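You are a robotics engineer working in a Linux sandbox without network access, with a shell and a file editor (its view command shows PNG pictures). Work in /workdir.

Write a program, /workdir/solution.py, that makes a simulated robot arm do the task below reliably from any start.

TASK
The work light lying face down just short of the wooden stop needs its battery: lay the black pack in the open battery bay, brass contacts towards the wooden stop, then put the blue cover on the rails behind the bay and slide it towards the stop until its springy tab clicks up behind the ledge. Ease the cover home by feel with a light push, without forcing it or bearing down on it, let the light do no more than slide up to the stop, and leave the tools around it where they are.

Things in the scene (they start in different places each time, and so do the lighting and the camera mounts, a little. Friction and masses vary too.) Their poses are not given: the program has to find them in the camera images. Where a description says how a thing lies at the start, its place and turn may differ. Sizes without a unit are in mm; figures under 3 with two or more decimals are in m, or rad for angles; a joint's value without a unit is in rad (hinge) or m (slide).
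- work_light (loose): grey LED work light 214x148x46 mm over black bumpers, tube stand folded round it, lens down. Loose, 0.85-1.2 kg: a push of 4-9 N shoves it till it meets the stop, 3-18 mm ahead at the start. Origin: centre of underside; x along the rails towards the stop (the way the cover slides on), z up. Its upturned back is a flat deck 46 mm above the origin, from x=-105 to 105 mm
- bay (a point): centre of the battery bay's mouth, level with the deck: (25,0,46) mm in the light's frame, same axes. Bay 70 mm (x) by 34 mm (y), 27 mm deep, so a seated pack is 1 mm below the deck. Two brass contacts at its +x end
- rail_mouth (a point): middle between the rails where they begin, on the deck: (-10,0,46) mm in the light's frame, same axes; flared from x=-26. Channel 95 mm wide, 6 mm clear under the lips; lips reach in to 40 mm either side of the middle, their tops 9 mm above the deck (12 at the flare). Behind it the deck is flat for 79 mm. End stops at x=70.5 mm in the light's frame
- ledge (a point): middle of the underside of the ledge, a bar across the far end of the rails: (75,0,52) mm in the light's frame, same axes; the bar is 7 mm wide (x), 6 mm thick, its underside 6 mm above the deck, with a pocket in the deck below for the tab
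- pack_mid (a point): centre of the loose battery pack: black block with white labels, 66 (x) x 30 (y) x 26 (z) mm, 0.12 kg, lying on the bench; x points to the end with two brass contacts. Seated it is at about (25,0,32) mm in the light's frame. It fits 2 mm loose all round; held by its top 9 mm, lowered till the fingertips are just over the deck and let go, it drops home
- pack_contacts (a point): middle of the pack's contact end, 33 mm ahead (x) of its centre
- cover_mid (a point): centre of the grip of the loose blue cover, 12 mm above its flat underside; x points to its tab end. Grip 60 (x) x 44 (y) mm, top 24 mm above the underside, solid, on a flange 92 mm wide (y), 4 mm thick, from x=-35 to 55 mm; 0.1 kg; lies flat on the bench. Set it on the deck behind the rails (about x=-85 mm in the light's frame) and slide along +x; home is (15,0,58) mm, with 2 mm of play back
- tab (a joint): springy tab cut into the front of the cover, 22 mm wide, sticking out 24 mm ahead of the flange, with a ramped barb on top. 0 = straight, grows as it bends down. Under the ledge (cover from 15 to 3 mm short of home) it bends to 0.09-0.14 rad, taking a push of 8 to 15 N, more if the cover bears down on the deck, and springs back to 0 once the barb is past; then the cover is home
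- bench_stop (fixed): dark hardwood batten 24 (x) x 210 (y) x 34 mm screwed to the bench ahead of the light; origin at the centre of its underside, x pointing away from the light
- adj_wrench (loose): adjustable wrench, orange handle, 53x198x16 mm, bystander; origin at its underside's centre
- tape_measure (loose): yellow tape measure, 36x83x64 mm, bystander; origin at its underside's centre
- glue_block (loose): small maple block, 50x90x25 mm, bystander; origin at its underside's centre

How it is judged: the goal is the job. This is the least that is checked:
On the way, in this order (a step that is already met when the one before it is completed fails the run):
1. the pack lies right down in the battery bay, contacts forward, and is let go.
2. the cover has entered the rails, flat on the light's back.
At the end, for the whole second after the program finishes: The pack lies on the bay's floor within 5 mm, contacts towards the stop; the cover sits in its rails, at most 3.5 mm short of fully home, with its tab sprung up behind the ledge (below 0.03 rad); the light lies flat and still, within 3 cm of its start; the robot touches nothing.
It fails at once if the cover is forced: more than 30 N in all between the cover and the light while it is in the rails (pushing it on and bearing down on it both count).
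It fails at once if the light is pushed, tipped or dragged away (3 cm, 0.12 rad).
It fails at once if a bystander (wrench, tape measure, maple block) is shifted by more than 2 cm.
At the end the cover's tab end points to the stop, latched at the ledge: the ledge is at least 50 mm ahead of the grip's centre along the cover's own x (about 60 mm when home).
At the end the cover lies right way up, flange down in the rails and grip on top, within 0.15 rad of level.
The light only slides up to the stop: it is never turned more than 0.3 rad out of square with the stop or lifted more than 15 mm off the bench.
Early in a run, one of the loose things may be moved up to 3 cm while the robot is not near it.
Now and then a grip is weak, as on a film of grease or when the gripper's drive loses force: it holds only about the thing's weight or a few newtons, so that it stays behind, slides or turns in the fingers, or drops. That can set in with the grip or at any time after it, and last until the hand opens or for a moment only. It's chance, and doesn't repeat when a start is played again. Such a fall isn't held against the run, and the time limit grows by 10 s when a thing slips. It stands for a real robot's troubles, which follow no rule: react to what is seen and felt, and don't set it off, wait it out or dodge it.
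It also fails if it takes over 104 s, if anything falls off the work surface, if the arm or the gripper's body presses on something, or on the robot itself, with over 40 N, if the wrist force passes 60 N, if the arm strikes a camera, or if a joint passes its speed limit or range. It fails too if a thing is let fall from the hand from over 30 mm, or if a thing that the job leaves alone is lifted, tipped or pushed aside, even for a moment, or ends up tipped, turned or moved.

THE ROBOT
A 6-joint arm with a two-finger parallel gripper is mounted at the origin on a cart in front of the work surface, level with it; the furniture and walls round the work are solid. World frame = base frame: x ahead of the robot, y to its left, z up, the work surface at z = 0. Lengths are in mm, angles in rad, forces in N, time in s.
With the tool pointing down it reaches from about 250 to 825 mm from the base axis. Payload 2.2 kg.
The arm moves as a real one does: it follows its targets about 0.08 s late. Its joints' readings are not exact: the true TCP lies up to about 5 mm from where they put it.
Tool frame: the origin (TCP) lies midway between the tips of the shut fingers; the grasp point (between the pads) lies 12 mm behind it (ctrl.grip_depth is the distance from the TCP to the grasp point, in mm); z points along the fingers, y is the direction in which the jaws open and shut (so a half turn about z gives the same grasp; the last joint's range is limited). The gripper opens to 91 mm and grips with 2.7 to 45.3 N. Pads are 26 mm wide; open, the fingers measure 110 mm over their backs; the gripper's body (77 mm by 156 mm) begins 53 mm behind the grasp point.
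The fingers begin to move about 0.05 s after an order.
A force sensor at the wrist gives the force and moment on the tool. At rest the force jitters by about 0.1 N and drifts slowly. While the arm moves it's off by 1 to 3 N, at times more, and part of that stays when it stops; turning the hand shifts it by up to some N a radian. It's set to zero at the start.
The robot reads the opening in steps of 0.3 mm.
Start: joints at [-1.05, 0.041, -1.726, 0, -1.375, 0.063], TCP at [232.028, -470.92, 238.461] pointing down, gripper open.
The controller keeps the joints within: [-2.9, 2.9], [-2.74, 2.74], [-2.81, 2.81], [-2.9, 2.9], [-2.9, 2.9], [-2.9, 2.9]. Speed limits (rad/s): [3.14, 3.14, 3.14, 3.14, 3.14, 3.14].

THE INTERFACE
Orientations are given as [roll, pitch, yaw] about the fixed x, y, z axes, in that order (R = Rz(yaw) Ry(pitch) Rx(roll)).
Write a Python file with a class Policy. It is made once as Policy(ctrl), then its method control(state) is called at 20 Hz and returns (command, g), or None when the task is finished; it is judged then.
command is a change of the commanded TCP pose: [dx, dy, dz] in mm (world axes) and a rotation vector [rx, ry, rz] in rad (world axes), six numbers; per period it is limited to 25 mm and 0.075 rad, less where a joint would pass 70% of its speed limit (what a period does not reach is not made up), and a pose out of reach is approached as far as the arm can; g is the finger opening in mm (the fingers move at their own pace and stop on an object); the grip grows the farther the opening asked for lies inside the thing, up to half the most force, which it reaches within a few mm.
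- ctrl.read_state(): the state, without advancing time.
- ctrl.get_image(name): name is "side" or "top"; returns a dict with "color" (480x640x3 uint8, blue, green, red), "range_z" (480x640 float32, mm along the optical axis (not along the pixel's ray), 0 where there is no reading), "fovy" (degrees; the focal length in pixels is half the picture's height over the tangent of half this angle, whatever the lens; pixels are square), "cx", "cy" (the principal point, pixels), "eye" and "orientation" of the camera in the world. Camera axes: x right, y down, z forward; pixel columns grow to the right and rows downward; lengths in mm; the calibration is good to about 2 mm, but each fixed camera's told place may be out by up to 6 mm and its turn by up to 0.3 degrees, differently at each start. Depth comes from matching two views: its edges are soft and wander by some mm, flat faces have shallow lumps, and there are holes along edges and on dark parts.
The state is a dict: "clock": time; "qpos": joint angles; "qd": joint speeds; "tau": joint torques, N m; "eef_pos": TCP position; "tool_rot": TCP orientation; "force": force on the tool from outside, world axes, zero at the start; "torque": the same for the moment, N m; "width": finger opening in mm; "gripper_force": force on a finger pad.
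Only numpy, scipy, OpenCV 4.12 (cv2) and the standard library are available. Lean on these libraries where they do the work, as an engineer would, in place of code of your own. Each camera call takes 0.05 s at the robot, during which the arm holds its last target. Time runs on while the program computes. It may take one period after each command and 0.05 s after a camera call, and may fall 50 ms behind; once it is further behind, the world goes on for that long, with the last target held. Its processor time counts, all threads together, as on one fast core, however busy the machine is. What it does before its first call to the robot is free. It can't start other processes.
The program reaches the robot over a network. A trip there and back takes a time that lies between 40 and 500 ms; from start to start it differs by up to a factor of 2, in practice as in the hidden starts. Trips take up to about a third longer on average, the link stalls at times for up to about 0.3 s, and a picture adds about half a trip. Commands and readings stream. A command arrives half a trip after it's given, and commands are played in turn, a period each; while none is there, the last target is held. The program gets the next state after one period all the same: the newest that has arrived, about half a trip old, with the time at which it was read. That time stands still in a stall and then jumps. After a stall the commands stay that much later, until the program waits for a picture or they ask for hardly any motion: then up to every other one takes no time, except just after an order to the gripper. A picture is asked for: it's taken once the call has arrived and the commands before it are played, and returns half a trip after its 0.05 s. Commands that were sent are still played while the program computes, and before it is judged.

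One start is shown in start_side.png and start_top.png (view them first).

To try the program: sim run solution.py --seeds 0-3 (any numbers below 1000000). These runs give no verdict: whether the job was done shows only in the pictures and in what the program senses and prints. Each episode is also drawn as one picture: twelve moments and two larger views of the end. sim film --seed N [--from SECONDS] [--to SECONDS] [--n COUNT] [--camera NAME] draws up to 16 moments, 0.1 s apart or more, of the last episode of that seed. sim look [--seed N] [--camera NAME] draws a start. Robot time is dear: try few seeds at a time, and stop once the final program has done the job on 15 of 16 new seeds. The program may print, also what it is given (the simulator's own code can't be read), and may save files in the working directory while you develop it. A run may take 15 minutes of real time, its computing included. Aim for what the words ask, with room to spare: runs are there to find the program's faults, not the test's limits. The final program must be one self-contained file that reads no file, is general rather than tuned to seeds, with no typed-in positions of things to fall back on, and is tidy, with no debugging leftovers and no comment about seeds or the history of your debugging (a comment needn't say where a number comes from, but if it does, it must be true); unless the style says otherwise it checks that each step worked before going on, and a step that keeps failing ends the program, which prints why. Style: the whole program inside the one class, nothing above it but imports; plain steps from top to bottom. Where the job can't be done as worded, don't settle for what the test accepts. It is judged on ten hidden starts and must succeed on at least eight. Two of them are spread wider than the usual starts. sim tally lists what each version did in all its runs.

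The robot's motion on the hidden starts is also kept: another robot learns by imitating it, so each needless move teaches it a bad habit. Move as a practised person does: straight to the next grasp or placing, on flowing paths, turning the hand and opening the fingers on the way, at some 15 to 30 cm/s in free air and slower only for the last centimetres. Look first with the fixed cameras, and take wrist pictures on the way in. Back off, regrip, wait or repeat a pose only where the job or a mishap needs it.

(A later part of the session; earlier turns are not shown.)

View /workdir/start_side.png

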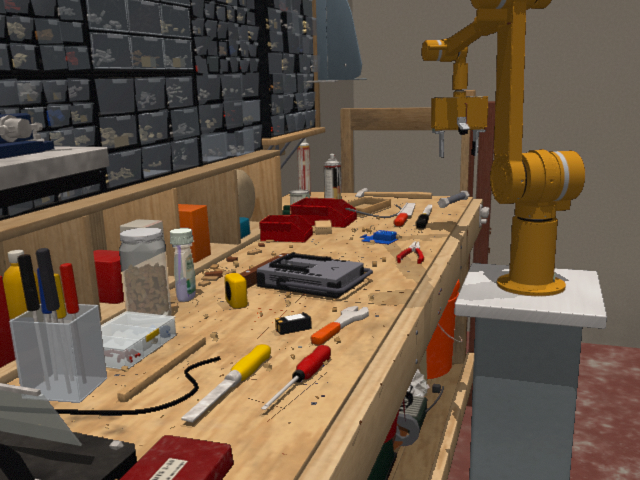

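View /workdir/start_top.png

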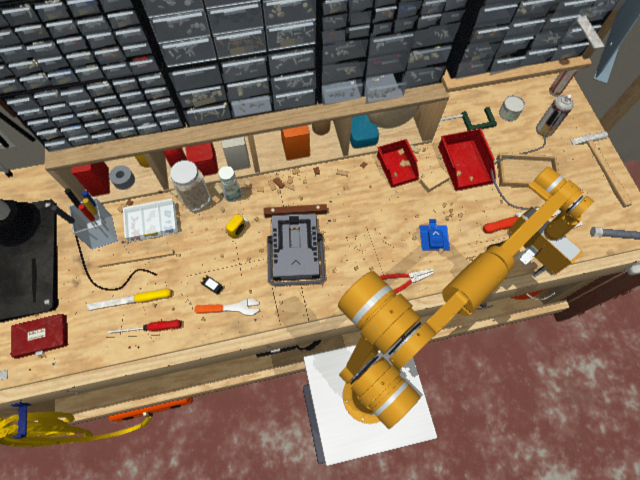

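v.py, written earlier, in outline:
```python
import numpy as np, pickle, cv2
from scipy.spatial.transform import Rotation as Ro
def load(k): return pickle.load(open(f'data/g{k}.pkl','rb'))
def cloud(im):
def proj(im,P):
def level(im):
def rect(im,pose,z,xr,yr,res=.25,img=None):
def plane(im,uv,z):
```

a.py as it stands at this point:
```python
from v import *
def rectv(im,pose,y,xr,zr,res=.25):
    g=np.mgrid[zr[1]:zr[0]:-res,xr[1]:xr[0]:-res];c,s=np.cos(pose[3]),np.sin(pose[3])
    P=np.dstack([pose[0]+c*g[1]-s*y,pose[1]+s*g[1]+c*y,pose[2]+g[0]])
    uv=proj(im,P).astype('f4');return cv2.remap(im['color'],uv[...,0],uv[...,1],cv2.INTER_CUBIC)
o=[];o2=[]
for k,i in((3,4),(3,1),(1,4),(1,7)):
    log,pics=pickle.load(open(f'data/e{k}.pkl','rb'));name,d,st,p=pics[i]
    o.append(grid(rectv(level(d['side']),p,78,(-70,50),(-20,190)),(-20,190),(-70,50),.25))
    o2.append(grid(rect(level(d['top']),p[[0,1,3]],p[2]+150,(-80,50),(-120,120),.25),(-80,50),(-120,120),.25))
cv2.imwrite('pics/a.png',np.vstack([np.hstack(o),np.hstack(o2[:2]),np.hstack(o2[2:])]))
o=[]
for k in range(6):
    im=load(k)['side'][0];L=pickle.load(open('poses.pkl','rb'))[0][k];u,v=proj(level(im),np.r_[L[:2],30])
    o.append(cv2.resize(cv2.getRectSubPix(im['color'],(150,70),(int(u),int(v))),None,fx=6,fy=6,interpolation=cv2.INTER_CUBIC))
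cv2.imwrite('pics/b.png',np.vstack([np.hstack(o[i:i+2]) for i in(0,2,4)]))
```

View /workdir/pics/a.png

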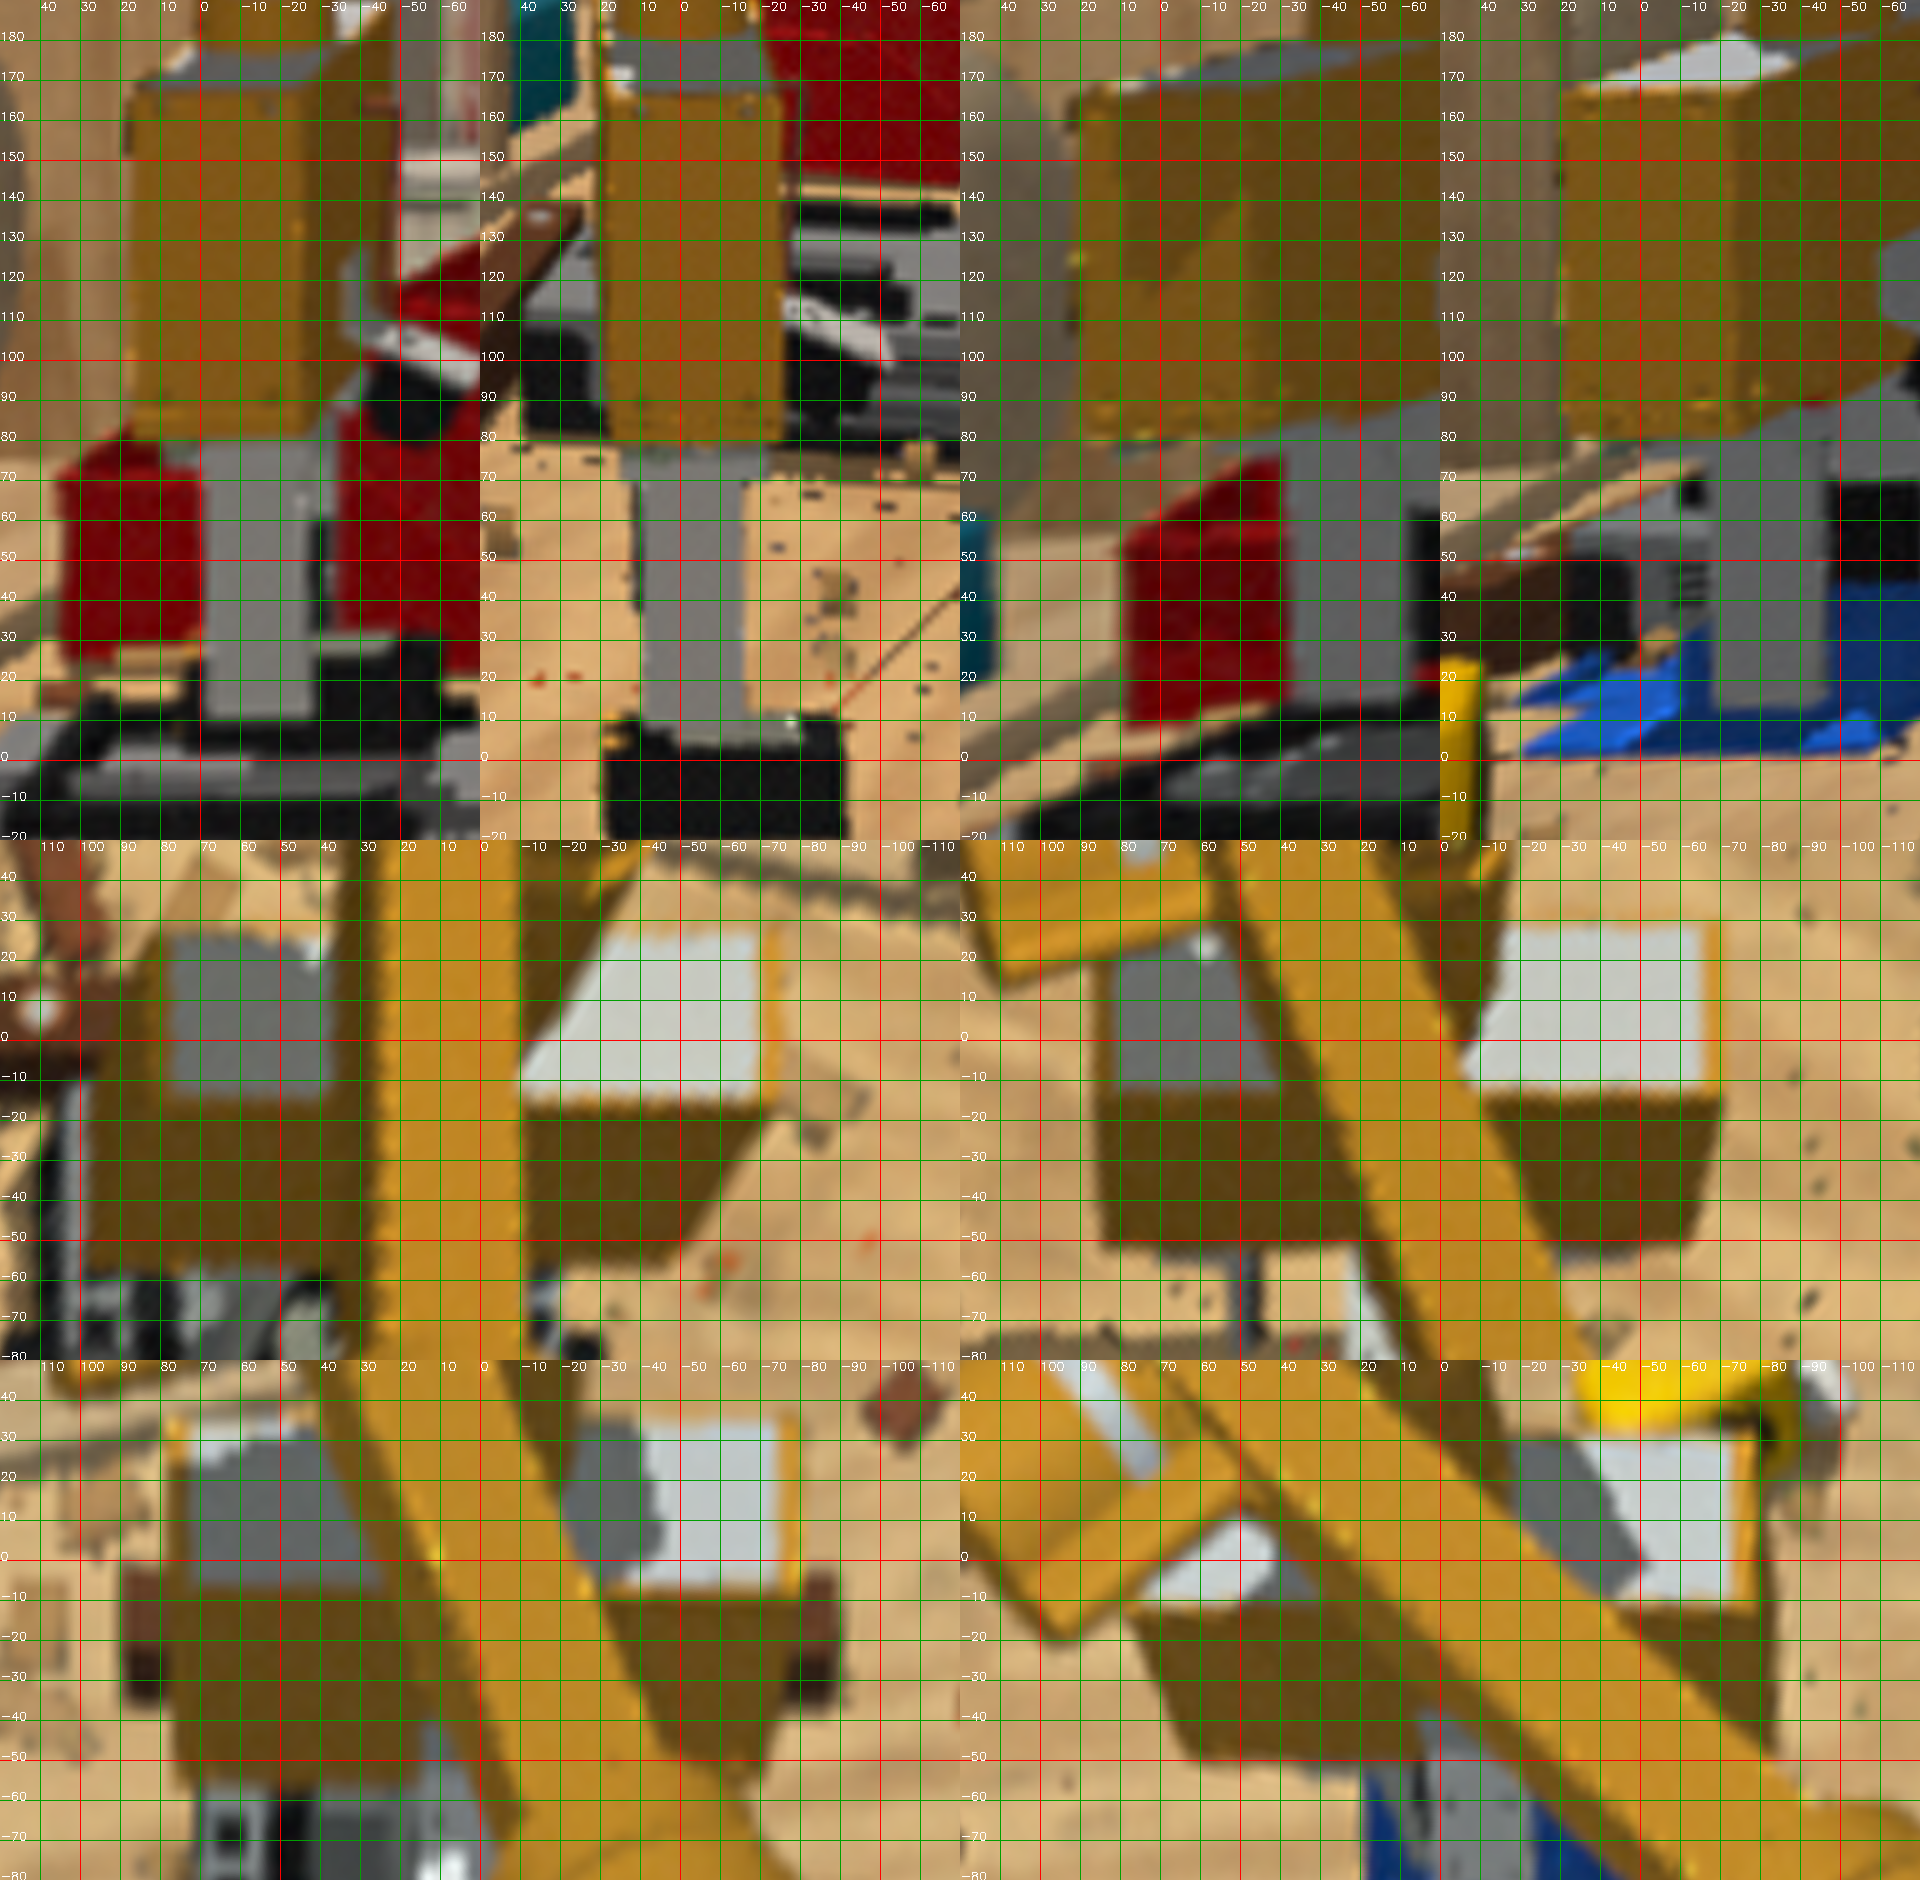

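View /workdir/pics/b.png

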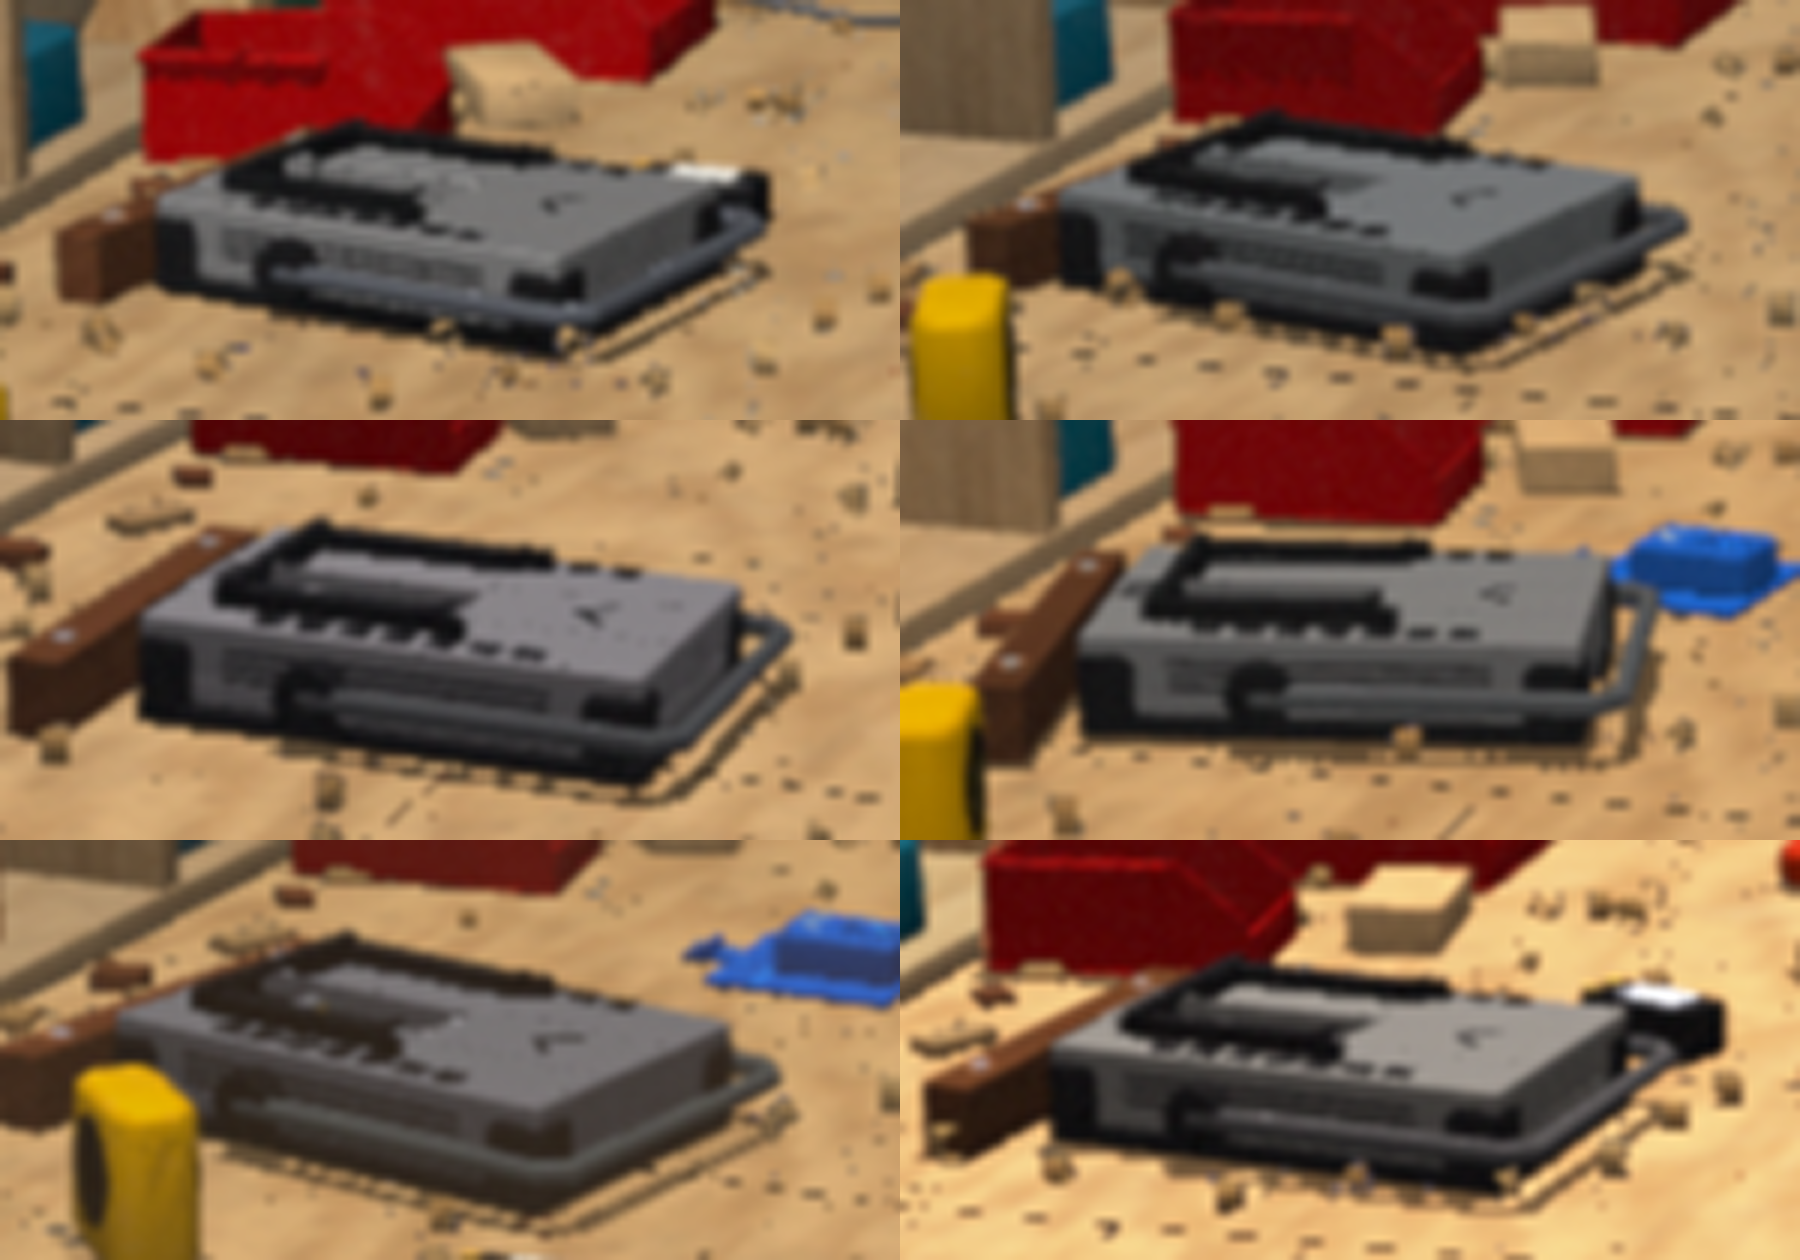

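```bash
cd /workdir; cat > vis.py <<'E'
import cv2
import numpy as np
from scipy.spatial.transform import Rotation


class Policy:
    CORNERS = np.array([[i, j, k] for i in (0, 1) for j in (0, 1) for k in (0, 1)], float)
#VISION
    # ------------------------------------------------------------------ geometry

    @staticmethod
    def pose(x=0.0, y=0.0, z=0.0, yaw=0.0, pitch=0.0, roll=0.0):
        T = np.eye(4)
        T[:3, :3] = Rotation.from_euler("xyz", [roll, pitch, yaw]).as_matrix()
        T[:3, 3] = x, y, z
        return T

    @staticmethod
    def yaw(T):
        return np.arctan2(T[1, 0], T[0, 0])

    @staticmethod
    def apply(T, points):
        return np.asarray(points, float) @ T[:3, :3].T + T[:3, 3]

    def project(self, view, points):
        p = (points - view["pose"][:3, 3]) @ view["pose"][:3, :3]
        return p[..., :2] / p[..., 2:] * view["focal"] + view["centre"]

    def rays(self, view, pixels):
        """World directions through pixels, of unit length along the optical axis."""
        xy = (pixels - view["centre"]) / view["focal"]
        return xy @ view["pose"][:3, :2].T + view["pose"][:3, 2]

    def on_plane(self, view, pixels, z):
        eye, rays = view["pose"][:3, 3], self.rays(view, pixels)
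        return eye + rays * (z - eye[2]) / rays[..., 2:]

    def cloud(self, view, mask):
        v, u = np.nonzero(mask & (view["depth"] > 0))
        return view["pose"][:3, 3] + self.rays(view, np.c_[u, v]) * view["depth"][v, u, None]

    # ------------------------------------------------------------------ pictures

    def picture(self, name):
        image = self.ctrl.get_image(name)
        view = {"colour": image["color"].astype(np.float32), "depth": image["range_z"], "tints": {},
                "focal": 240 / np.tan(np.radians(image["fovy"]) / 2),
                "centre": np.array([image["cx"], image["cy"]])}
        if name not in self.cameras:
            view["pose"] = self.pose(*image["eye"], *image["orientation"][::-1])
            self.cameras[name] = self.levelled(view)
        view["pose"] = self.cameras[name]
        return view

    def levelled(self, view):
        """The camera's pose, corrected so that the bench it sees lies in the plane z = 0."""
        sparse = np.zeros(view["depth"].shape, bool)
        sparse[::2, ::2] = True
        points = self.cloud(view, sparse & (self.tint(view, "grey") < -0.6))
        points = points[self.in_reach(points) & (abs(points[:, 2]) < 25)]
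        middle = points.mean(0) * [1, 1, 0]
        A, keep = np.c_[(points - middle)[:, :2], np.ones(len(points))], np.ones(len(points), bool)
        for _ in range(6):
            plane = np.linalg.lstsq(A[keep], points[keep, 2], rcond=None)[0]
            error = points[:, 2] - A @ plane
            keep = abs(error) < 2.2 * error[keep].std()
        # The bench is narrow, so its slope along x is only half trusted.
        tilt = self.pose(*middle, pitch=0.5 * plane[0], roll=-plane[1])
        return tilt @ self.pose(*-(middle + [0, 0, plane[2]])) @ view["pose"]

    @staticmethod
    def in_reach(points):
        return (points[..., 0] > 250) & (np.hypot(points[..., 0], points[..., 1]) < 800)

    @staticmethod
    def tint(view, name):
        """Per-pixel likeness to a tint, scaled so that a clear edge is a step of about 1."""
        if name not in view["tints"]:
            b, g, r = cv2.split(view["colour"])
            most, least = cv2.max(cv2.max(b, g), r), cv2.min(cv2.min(b, g), r)
            view["tints"][name] = {
                "black": lambda: -np.log(most + 10),
                "white": lambda: np.log(least + 10),
                "grey": lambda: 3 * (least - most) / (most + 20),
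                "blue": lambda: 2 * (b - r) / (b + r + 20),
                "yellow": lambda: 3 * (g - b) / (g + b + 20),
            }[name]()
        return view["tints"][name]

    @staticmethod
    def sample(image, pixels):
        return cv2.remap(image, pixels.astype(np.float32), None, cv2.INTER_LINEAR,
                         borderMode=cv2.BORDER_REPLICATE)

    # ------------------------------------------------------------------ fitting box models to edges

    def outline(self, view, model, T):
        """Visible edges between a model's tints: points (model frame), image normals and tints."""
        tints = np.array([box[0] for box in model])
        low, high = np.sort(np.array([box[1:] for box in model], float), axis=2).transpose(2, 0, 1)
        corners = low[:, None] + self.CORNERS * (high - low)[:, None]
        points, normals, owners = [], [], []
        for i, pixels in enumerate(self.project(view, self.apply(T, corners))):
            hull = cv2.convexHull(pixels.astype(np.float32), returnPoints=False).ravel()
            for a, b in zip(hull, np.roll(hull, -1)):
                du, dv = pixels[b] - pixels[a]
                length = np.hypot(du, dv)
                n = int(length - 0.7)
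                if n > 0:
                    along = 0.5 + (np.arange(n)[:, None] - (n - 1) / 2) / length
                    points.append(corners[i, a] + along * (corners[i, b] - corners[i, a]))
                    normals += [(dv / length, -du / length)] * n
                    owners += [i] * n
        points, normals, owners = np.vstack(points), np.array(normals), np.array(owners)
        pixels = self.project(view, self.apply(T, points))
        eye = self.apply(np.linalg.inv(T), view["pose"][:3, 3])

        def tint_seen(shift):
            rays = (self.rays(view, pixels + shift * normals) @ T[:3, :3])[:, None]
            a, b = (low - eye) / rays, (high - eye) / rays
            enter, leave = np.minimum(a, b).max(2), np.maximum(a, b).min(2)
            enter[enter > leave] = np.inf
            return np.where(np.isfinite(enter.min(1)), tints[enter.argmin(1)], "")

        own = tints[owners]
        keep = (own != "hidden") & (tint_seen(-0.1) == own) & (tint_seen(-1.0) == own)
        for shift in (0.1, 1.5):
            keep &= ~np.isin(seen := tint_seen(shift), ["hidden"]) & (seen != own)
        return points[keep], normals[keep], own[keep]

    def contrast(self, view, pixels, normals, tints):
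        """How much more like its tint the picture is just inside each edge pixel than just outside."""
        step = np.zeros(pixels.shape[:2])
        for name in set(tints):
            rows, image = tints == name, self.tint(view, name)
            across = 1.3 * normals[rows, None]
            step[rows] = self.sample(image, pixels[rows] - across) - self.sample(image, pixels[rows] + across)
        return step

    def search(self, views, model, starts, reach):
        """The best of the start poses, shifted by up to reach (mm along its own axes), and its score."""
        axes = [np.arange(-(r // 1.5), r // 1.5 + 1) * 1.5 for r in reach]
        shifts = np.stack(np.meshgrid(*axes), -1).reshape(-1, 3)
        best = (-np.inf, None)
        for T in starts:
            score = np.zeros(len(shifts))
            for view in views:
                points, normals, tints = self.outline(view, model, T)
                some = slice(None, None, len(points) // 120 + 1)
                middle = points.mean(0)
                moves = self.project(view, self.apply(T, middle + shifts)) - self.project(view, self.apply(T, middle))
                cells, cell = np.unique(np.round(moves) @ [1, 1j], return_inverse=True)
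                pixels = self.project(view, self.apply(T, points[some]))[:, None] + np.c_[cells.real, cells.imag]
                steps = self.contrast(view, pixels, normals[some], tints[some])
                score += steps.clip(-0.3, 1).mean(0)[cell] / len(views)
            if score.max() > best[0]:
                best = (score.max(), T @ self.pose(*shifts[score.argmax()]))
        return best[1], best[0]

    def edge_offsets(self, view, pixels, normals, tints):
        """Distance (pixels, outwards) from each model edge point to the picture's edge, and its weight."""
        across = np.linspace(-1.5, 1.5, 7)
        profile = self.sample(view["colour"], pixels[:, None] + across[:, None] * normals[:, None])
        step = profile[:, 0] - profile[:, -1]
        share = np.einsum("ntc,nc->nt", profile - profile[:, -1:], step) / ((step ** 2).sum(1)[:, None] + 1)
        offset = 0.5 * (share.clip(0, 1).sum(1) - 0.5) - 1.5
        clear = self.contrast(view, pixels[:, None], normals, tints)[:, 0]
        return offset, ((clear - 0.2) / 0.4).clip(0, 1) / (1 + (offset / 0.5) ** 2)

    def refine(self, views, model, T, free):
        """Least-squares fit of the free pose terms (of "xyz", yaw "w", pitch "p") to the edges."""
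        sizes = np.diag([1, 1, 1, 0.02, 0.02])[["xyzwp".index(c) for c in free]]
        nudges = [self.pose(*size) for size in sizes]
        for turn in range(10):
            if turn % 5 == 0:
                outlines = [self.outline(view, model, T) for view in views]
            H, g = 0.02 * np.eye(len(free)), np.zeros(len(free))
            for view, (points, normals, tints) in zip(views, outlines):
                pixels = self.project(view, self.apply(T, points))
                offset, weight = self.edge_offsets(view, pixels, normals, tints)
                J = np.array([((self.project(view, self.apply(T @ N, points)) - pixels) * normals).sum(1)
                              for N in nudges])
                H += (J * weight) @ J.T
                g += (J * weight) @ offset
            T = T @ self.pose(*np.linalg.solve(H, g) @ sizes)
        return T
#END
E
cat > tune.py <<'E'
from v import *
import vis,time
np.set_printoptions(suppress=True,linewidth=200,precision=2)
class C:
    def get_image(s,n): return s.d[n]
def mk():
    p=vis.Policy();p.ctrl=C();p.cameras={};return p
def views(p,d): p.ctrl.d=d;return p.picture('top'),p.picture('side')
def draw(p,view,model,T,size=(110,110),z=4):
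    pts,n,t=p.outline(view,model,T);px=p.project(view,p.apply(T,pts));o,w=p.edge_offsets(view,px,n,t)
    c=np.round((px.min(0)+px.max(0))/2)+.5
    a=cv2.resize(cv2.getRectSubPix(view['colour'].astype('u1'),size,tuple(c)),None,fx=z,fy=z,interpolation=cv2.INTER_CUBIC)
    for q,ww in zip(px,w): cv2.circle(a,tuple(np.round((q-c+np.array(size)/2)*z-.5).astype(int)),1,(0,255,0) if ww>.3 else (255,0,255),-1)
    return a
def tune(make,par,obs,fixed=(),its=6):
    # obs: [p,views,T,free,arg]
    names=[k for k in par if k not in fixed]
    for it in range(its):
        H=.3*np.eye(len(names));g=np.zeros(len(names));rs=[]
        for ob in obs:
            p,vs,T,free,arg=ob;m=make(par,arg);T=ob[2]=p.refine(vs,m,T,free);Js=[];os=[];ws=[]
            B=np.sort(np.array([b[1:] for b in m],float),axis=2)
            for v in vs:
                pts,n,t=p.outline(v,m,T);px=p.project(v,p.apply(T,pts));o,w=p.edge_offsets(v,px,n,t)
                U=(pts[:,None]-B[:,:,0])/(B[:,:,1]-B[:,:,0]);ok=((U>-1e-6)&(U<1+1e-6)).all(2)&(((abs(U)<1e-6)|(abs(U-1)<1e-6)).sum(2)>=2)&(t[:,None]==np.array([b[0] for b in m]))
                ow=ok.argmax(1);U=U[np.arange(len(U)),ow];J=[]
                for k in names:
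                    B2=np.sort(np.array([b[1:] for b in make({**par,k:par[k]+.01},arg)],float),axis=2)[ow]
                    J.append(((p.project(v,p.apply(T,B2[...,0]+U*(B2[...,1]-B2[...,0])))-px)*n).sum(1)*100)
                for s in np.diag([1,1,1,.02,.02])[['xyzwp'.index(c) for c in free]]: J.append(((p.project(v,p.apply(T@p.pose(*s),pts))-px)*n).sum(1))
                Js.append(np.array(J));os.append(o);ws.append(w)
            J=np.hstack(Js);o=np.hstack(os);w=np.hstack(ws);A=(J*w)@J.T;b=(J*w)@o;k=len(names)
            S=A[:k,k:]@np.linalg.inv(A[k:,k:]);H+=A[:k,:k]-S@A[k:,:k];g+=b[:k]-S@b[k:];rs.append(np.sqrt((w*o*o).sum()/w.sum()))
        for k,d in zip(names,np.linalg.solve(H,g)): par[k]+=d
    print({k:round(float(v),1) for k,v in par.items()},np.mean(rs));print(' sd',dict(zip(names,(.3*np.sqrt(np.diag(np.linalg.inv(H)))).round(2).tolist())))
def light(q,a=None):
    m=[('black',(q['lx0'],q['lx1']),(-q['ro'],q['ro']),(46,q['lz'])),('black',(70,q['px']),(-q['py'],q['py']),(46,46.1)),('hidden',(-12,64),(-19,19),(46,46.1))]
    for s in(1,-1):
        m+=[('black',(q['r0'],q['lx1']),(s*q['ri'],s*q['ro']),(46,55)),('hidden',(-27,-12),(s*41,s*56),(46,57))]
        m+=[('black',(x+q['bx']-q['bl'],x+q['bx']+q['bl']),(s*q['b0'],s*q['b1']),(46,q['bz'])) for x in range(-54,55,18)]
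    m+=[('grey',(-105,105),(-q['dy'],q['dy']),(q['dz'],46))] if a=='side' else [('white',(-105,105),(-q['dy'],q['dy']),(45.9,46)),('hidden',(-103,115),(70,90),(45,46.1)),('hidden',(-103,115),(-70,-90),(45,46.1))]
    return m
def pack(q,a=None): return [('black',(-q['x'],q['x']),(-q['y'],q['y']),(0,q['z'])),('white',(q['l0'],q['l1']),(-q['ly'],q['ly']),(26,26.2)),('hidden',(27,35),(-13,13),(17,26.3))]
def cover(q,a=None): return [('blue',(q['f0'],q['f1']),(-q['fy'],q['fy']),(0,4)),('blue',(-30,30),(-22,22),(4,q['gz'])),('blue',(30,q['t1']),(-q['ty'],q['ty']),(0,4)),('blue',(q['b0'],q['b1']),(-q['ty'],q['ty']),(4,q['bz']))]
def hand(q,w): return [('yellow',(-q['x'],q['x']),(-q['y'],q['y']),(q['z0'],q['z1'])),('grey',(-q['px'],q['px']),(-q['py'],q['py']),(q['z1'],q['z1']+.2)),('hidden',(-30,30),(-30,30),(q['z1'],260)),('hidden',(-58,-22),(-17,17),(60,115)),('hidden',(-14,14),(-60,60),(60,64))]+[('grey',(-q['fx'],q['fx']),(s*(w/2+2),s*(w/2+q['ft'])),(q['fz'],60)) for s in(1,-1)]
if __name__=='__main__':
    L,K,Cv=pickle.load(open('poses.pkl','rb'));S=[]
    for k in range(6):
        p=mk();S.append((p,*views(p,load(k)['top'] and {n:load(k)[n][0] for n in('top','side')})))
    ql=dict(lx0=71,lx1=79,lz=58,px=100,py=15,r0=-14,ri=40,ro=52,bx=0,bl=5.5,b0=57.5,b1=67.5,bz=48,dy=72,dz=0)
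    qk=dict(x=33,y=15,z=26,l0=-20,l1=16,ly=11.5);qc=dict(f0=-35,f1=55,fy=46,gz=24,t1=79,ty=11,b0=68,b1=74,bz=9)
    rows=[];OB={}
    for nm,mkm,q,P,dx,fixed in(('L',light,ql,L,0,('dz','dy','bz','lz')),('K',pack,qk,K,2,('z',)),('C',cover,qc,Cv,-13,('gz','f0'))):
        obs=[]
        for (p,t,s),ps in zip(S,P):
            t0=time.time();T,sc=p.search([t],mkm(q),[p.pose(*ps[:2],0,ps[2])@p.pose(dx)],(12,12,0));T=p.refine([t],mkm(q),T,'xyw');print(nm,round(sc,2),T[:2,3],round(p.yaw(T),3),round(time.time()-t0,3));obs.append([p,[t],T,'xyw',None])
        tune(mkm,q,obs,fixed);rows.append(np.hstack([draw(p,v[0],mkm(q),T,(100,100) if nm=='L' else (50,50),3 if nm=='L' else 6) for p,v,T,_,_ in obs]))
        o2=[]
        for (p,t,s),ob in zip(S,obs):
            T,sc=p.search([s],mkm(q,'side'),[ob[2]],(21,0,12));T=p.refine([s],mkm(q,'side'),T,'xz');print(' side',round(sc,2),T[:3,3]-ob[2][:3,3]);o2.append([p,[s],T,'xz','side'])
        r=[draw(p,v[0],mkm(q,'side'),T,(150,70) if nm=='L' else (76,36),4 if nm=='L' else 8)[:280,:600] for p,v,T,_,_ in o2];rows+=[np.hstack(r[:3]),np.hstack(r[3:])]
    cv2.imwrite('pics/a.png',np.vstack(rows[:4]));cv2.imwrite('pics/b.png',np.vstack(rows[4:]))
E
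python3 tune.py
```

View /workdir/pics/a.png

View /workdir/pics/b.png

```text
L 0.87 [568.04 -79.07] -0.224 0.178
L 0.84 [592.27  -8.97] -0.237 0.152
L 0.86 [514.78  78.77] 0.03 0.153
L 0.91 [578.    22.62] 0.222 0.163
L 0.9 [555.65 101.79] -0.226 0.144
L 0.92 [519.62 -34.87] -0.129 0.177
{'lx0': 71.4, 'lx1': 79.8, 'lz': 58.0, 'px': 97.7, 'py': 14.8, 'r0': -14.0, 'ri': 40.0, 'ro': 51.3, 'bx': -1.7, 'bl': 4.5, 'b0': 58.0, 'b1': 67.5, 'bz': 48.0, 'dy': 72.0, 'dz': 0.0} 0.18816151197180128
 sd {'lx0': 0.13, 'lx1': 0.11, 'px': 0.17, 'py': 0.2, 'r0': 0.55, 'ri': 0.06, 'ro': 0.06, 'bx': 0.08, 'bl': 0.06, 'b0': 0.13, 'b1': 0.55}
 side 0.81 [ 7.93 -1.8  -2.11]
 side 0.74 [-1.38  0.33 -0.15]
 side 0.88 [-0.59 -0.02 -2.49]
 side 0.76 [-2.15 -0.48  1.12]
 side 0.53 [12.48 -2.88 -3.11]
 side 0.78 [ 4.62 -0.6  -2.22]
K 0.87 [ 485.11 -204.49] -0.038 0.01
K 0.86 [ 429.15 -298.79] -0.446 0.013
K 0.87 [ 398.15 -323.69] 0.129 0.02
K 0.81 [481.11 405.05] 0.466 0.021
K 0.86 [423.95 310.96] 0.05 0.021
K 0.8 [ 421.45 -189.76] -0.414 0.02
{'x': 31.3, 'y': 15.0, 'z': 26.0, 'l0': -20.6, 'l1': 15.2, 'ly': 10.9} 0.20732837137544757
 sd {'x': 0.26, 'y': 0.09, 'l0': 0.28, 'l1': 0.28, 'ly': 0.09}
 side 0.47 [ 5.59 -0.23 -1.46]
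 side 0.84 [-1.29  0.61 -0.21]
 side 0.9 [-1.79 -0.23 -2.85]
 side 0.94 [-1.2  -0.59  2.29]
 side 0.91 [ 8.43  0.4  -1.48]
 side 0.64 [ 5.73 -2.55 -2.87]
C 1.0 [416.26 417.38] 0.294 0.167
C 0.95 [511.25 306.31] -0.093 0.06
C 0.96 [460.5  339.69] 0.697 0.067
C 1.0 [ 482.69 -182.61] -0.137 0.067
C 1.0 [ 459.88 -182.19] -0.044 0.043
C 1.0 [476.41 424.57] 0.247 0.045
{'f0': -35.0, 'f1': 53.0, 'fy': 45.6, 'gz': 24.0, 't1': 77.1, 'ty': 10.6, 'b0': 68.0, 'b1': 74.0, 'bz': 8.9} 0.09494844153456283
 sd {'f1': 0.12, 'fy': 0.06, 't1': 0.19, 'ty': 0.12, 'b0': 0.55, 'b1': 0.55, 'bz': 0.55}
 side 0.99 [ 3.23  0.98 -2.1 ]
 side 0.98 [-3.64  0.35 -0.22]
 side 0.95 [ 1.36  1.13 -2.95]
 side 0.74 [ 0.21 -0.03  0.13]
 side 0.98 [12.5  -0.55 -2.29]
 side 0.97 [ 2.17  0.55 -3.12]
```

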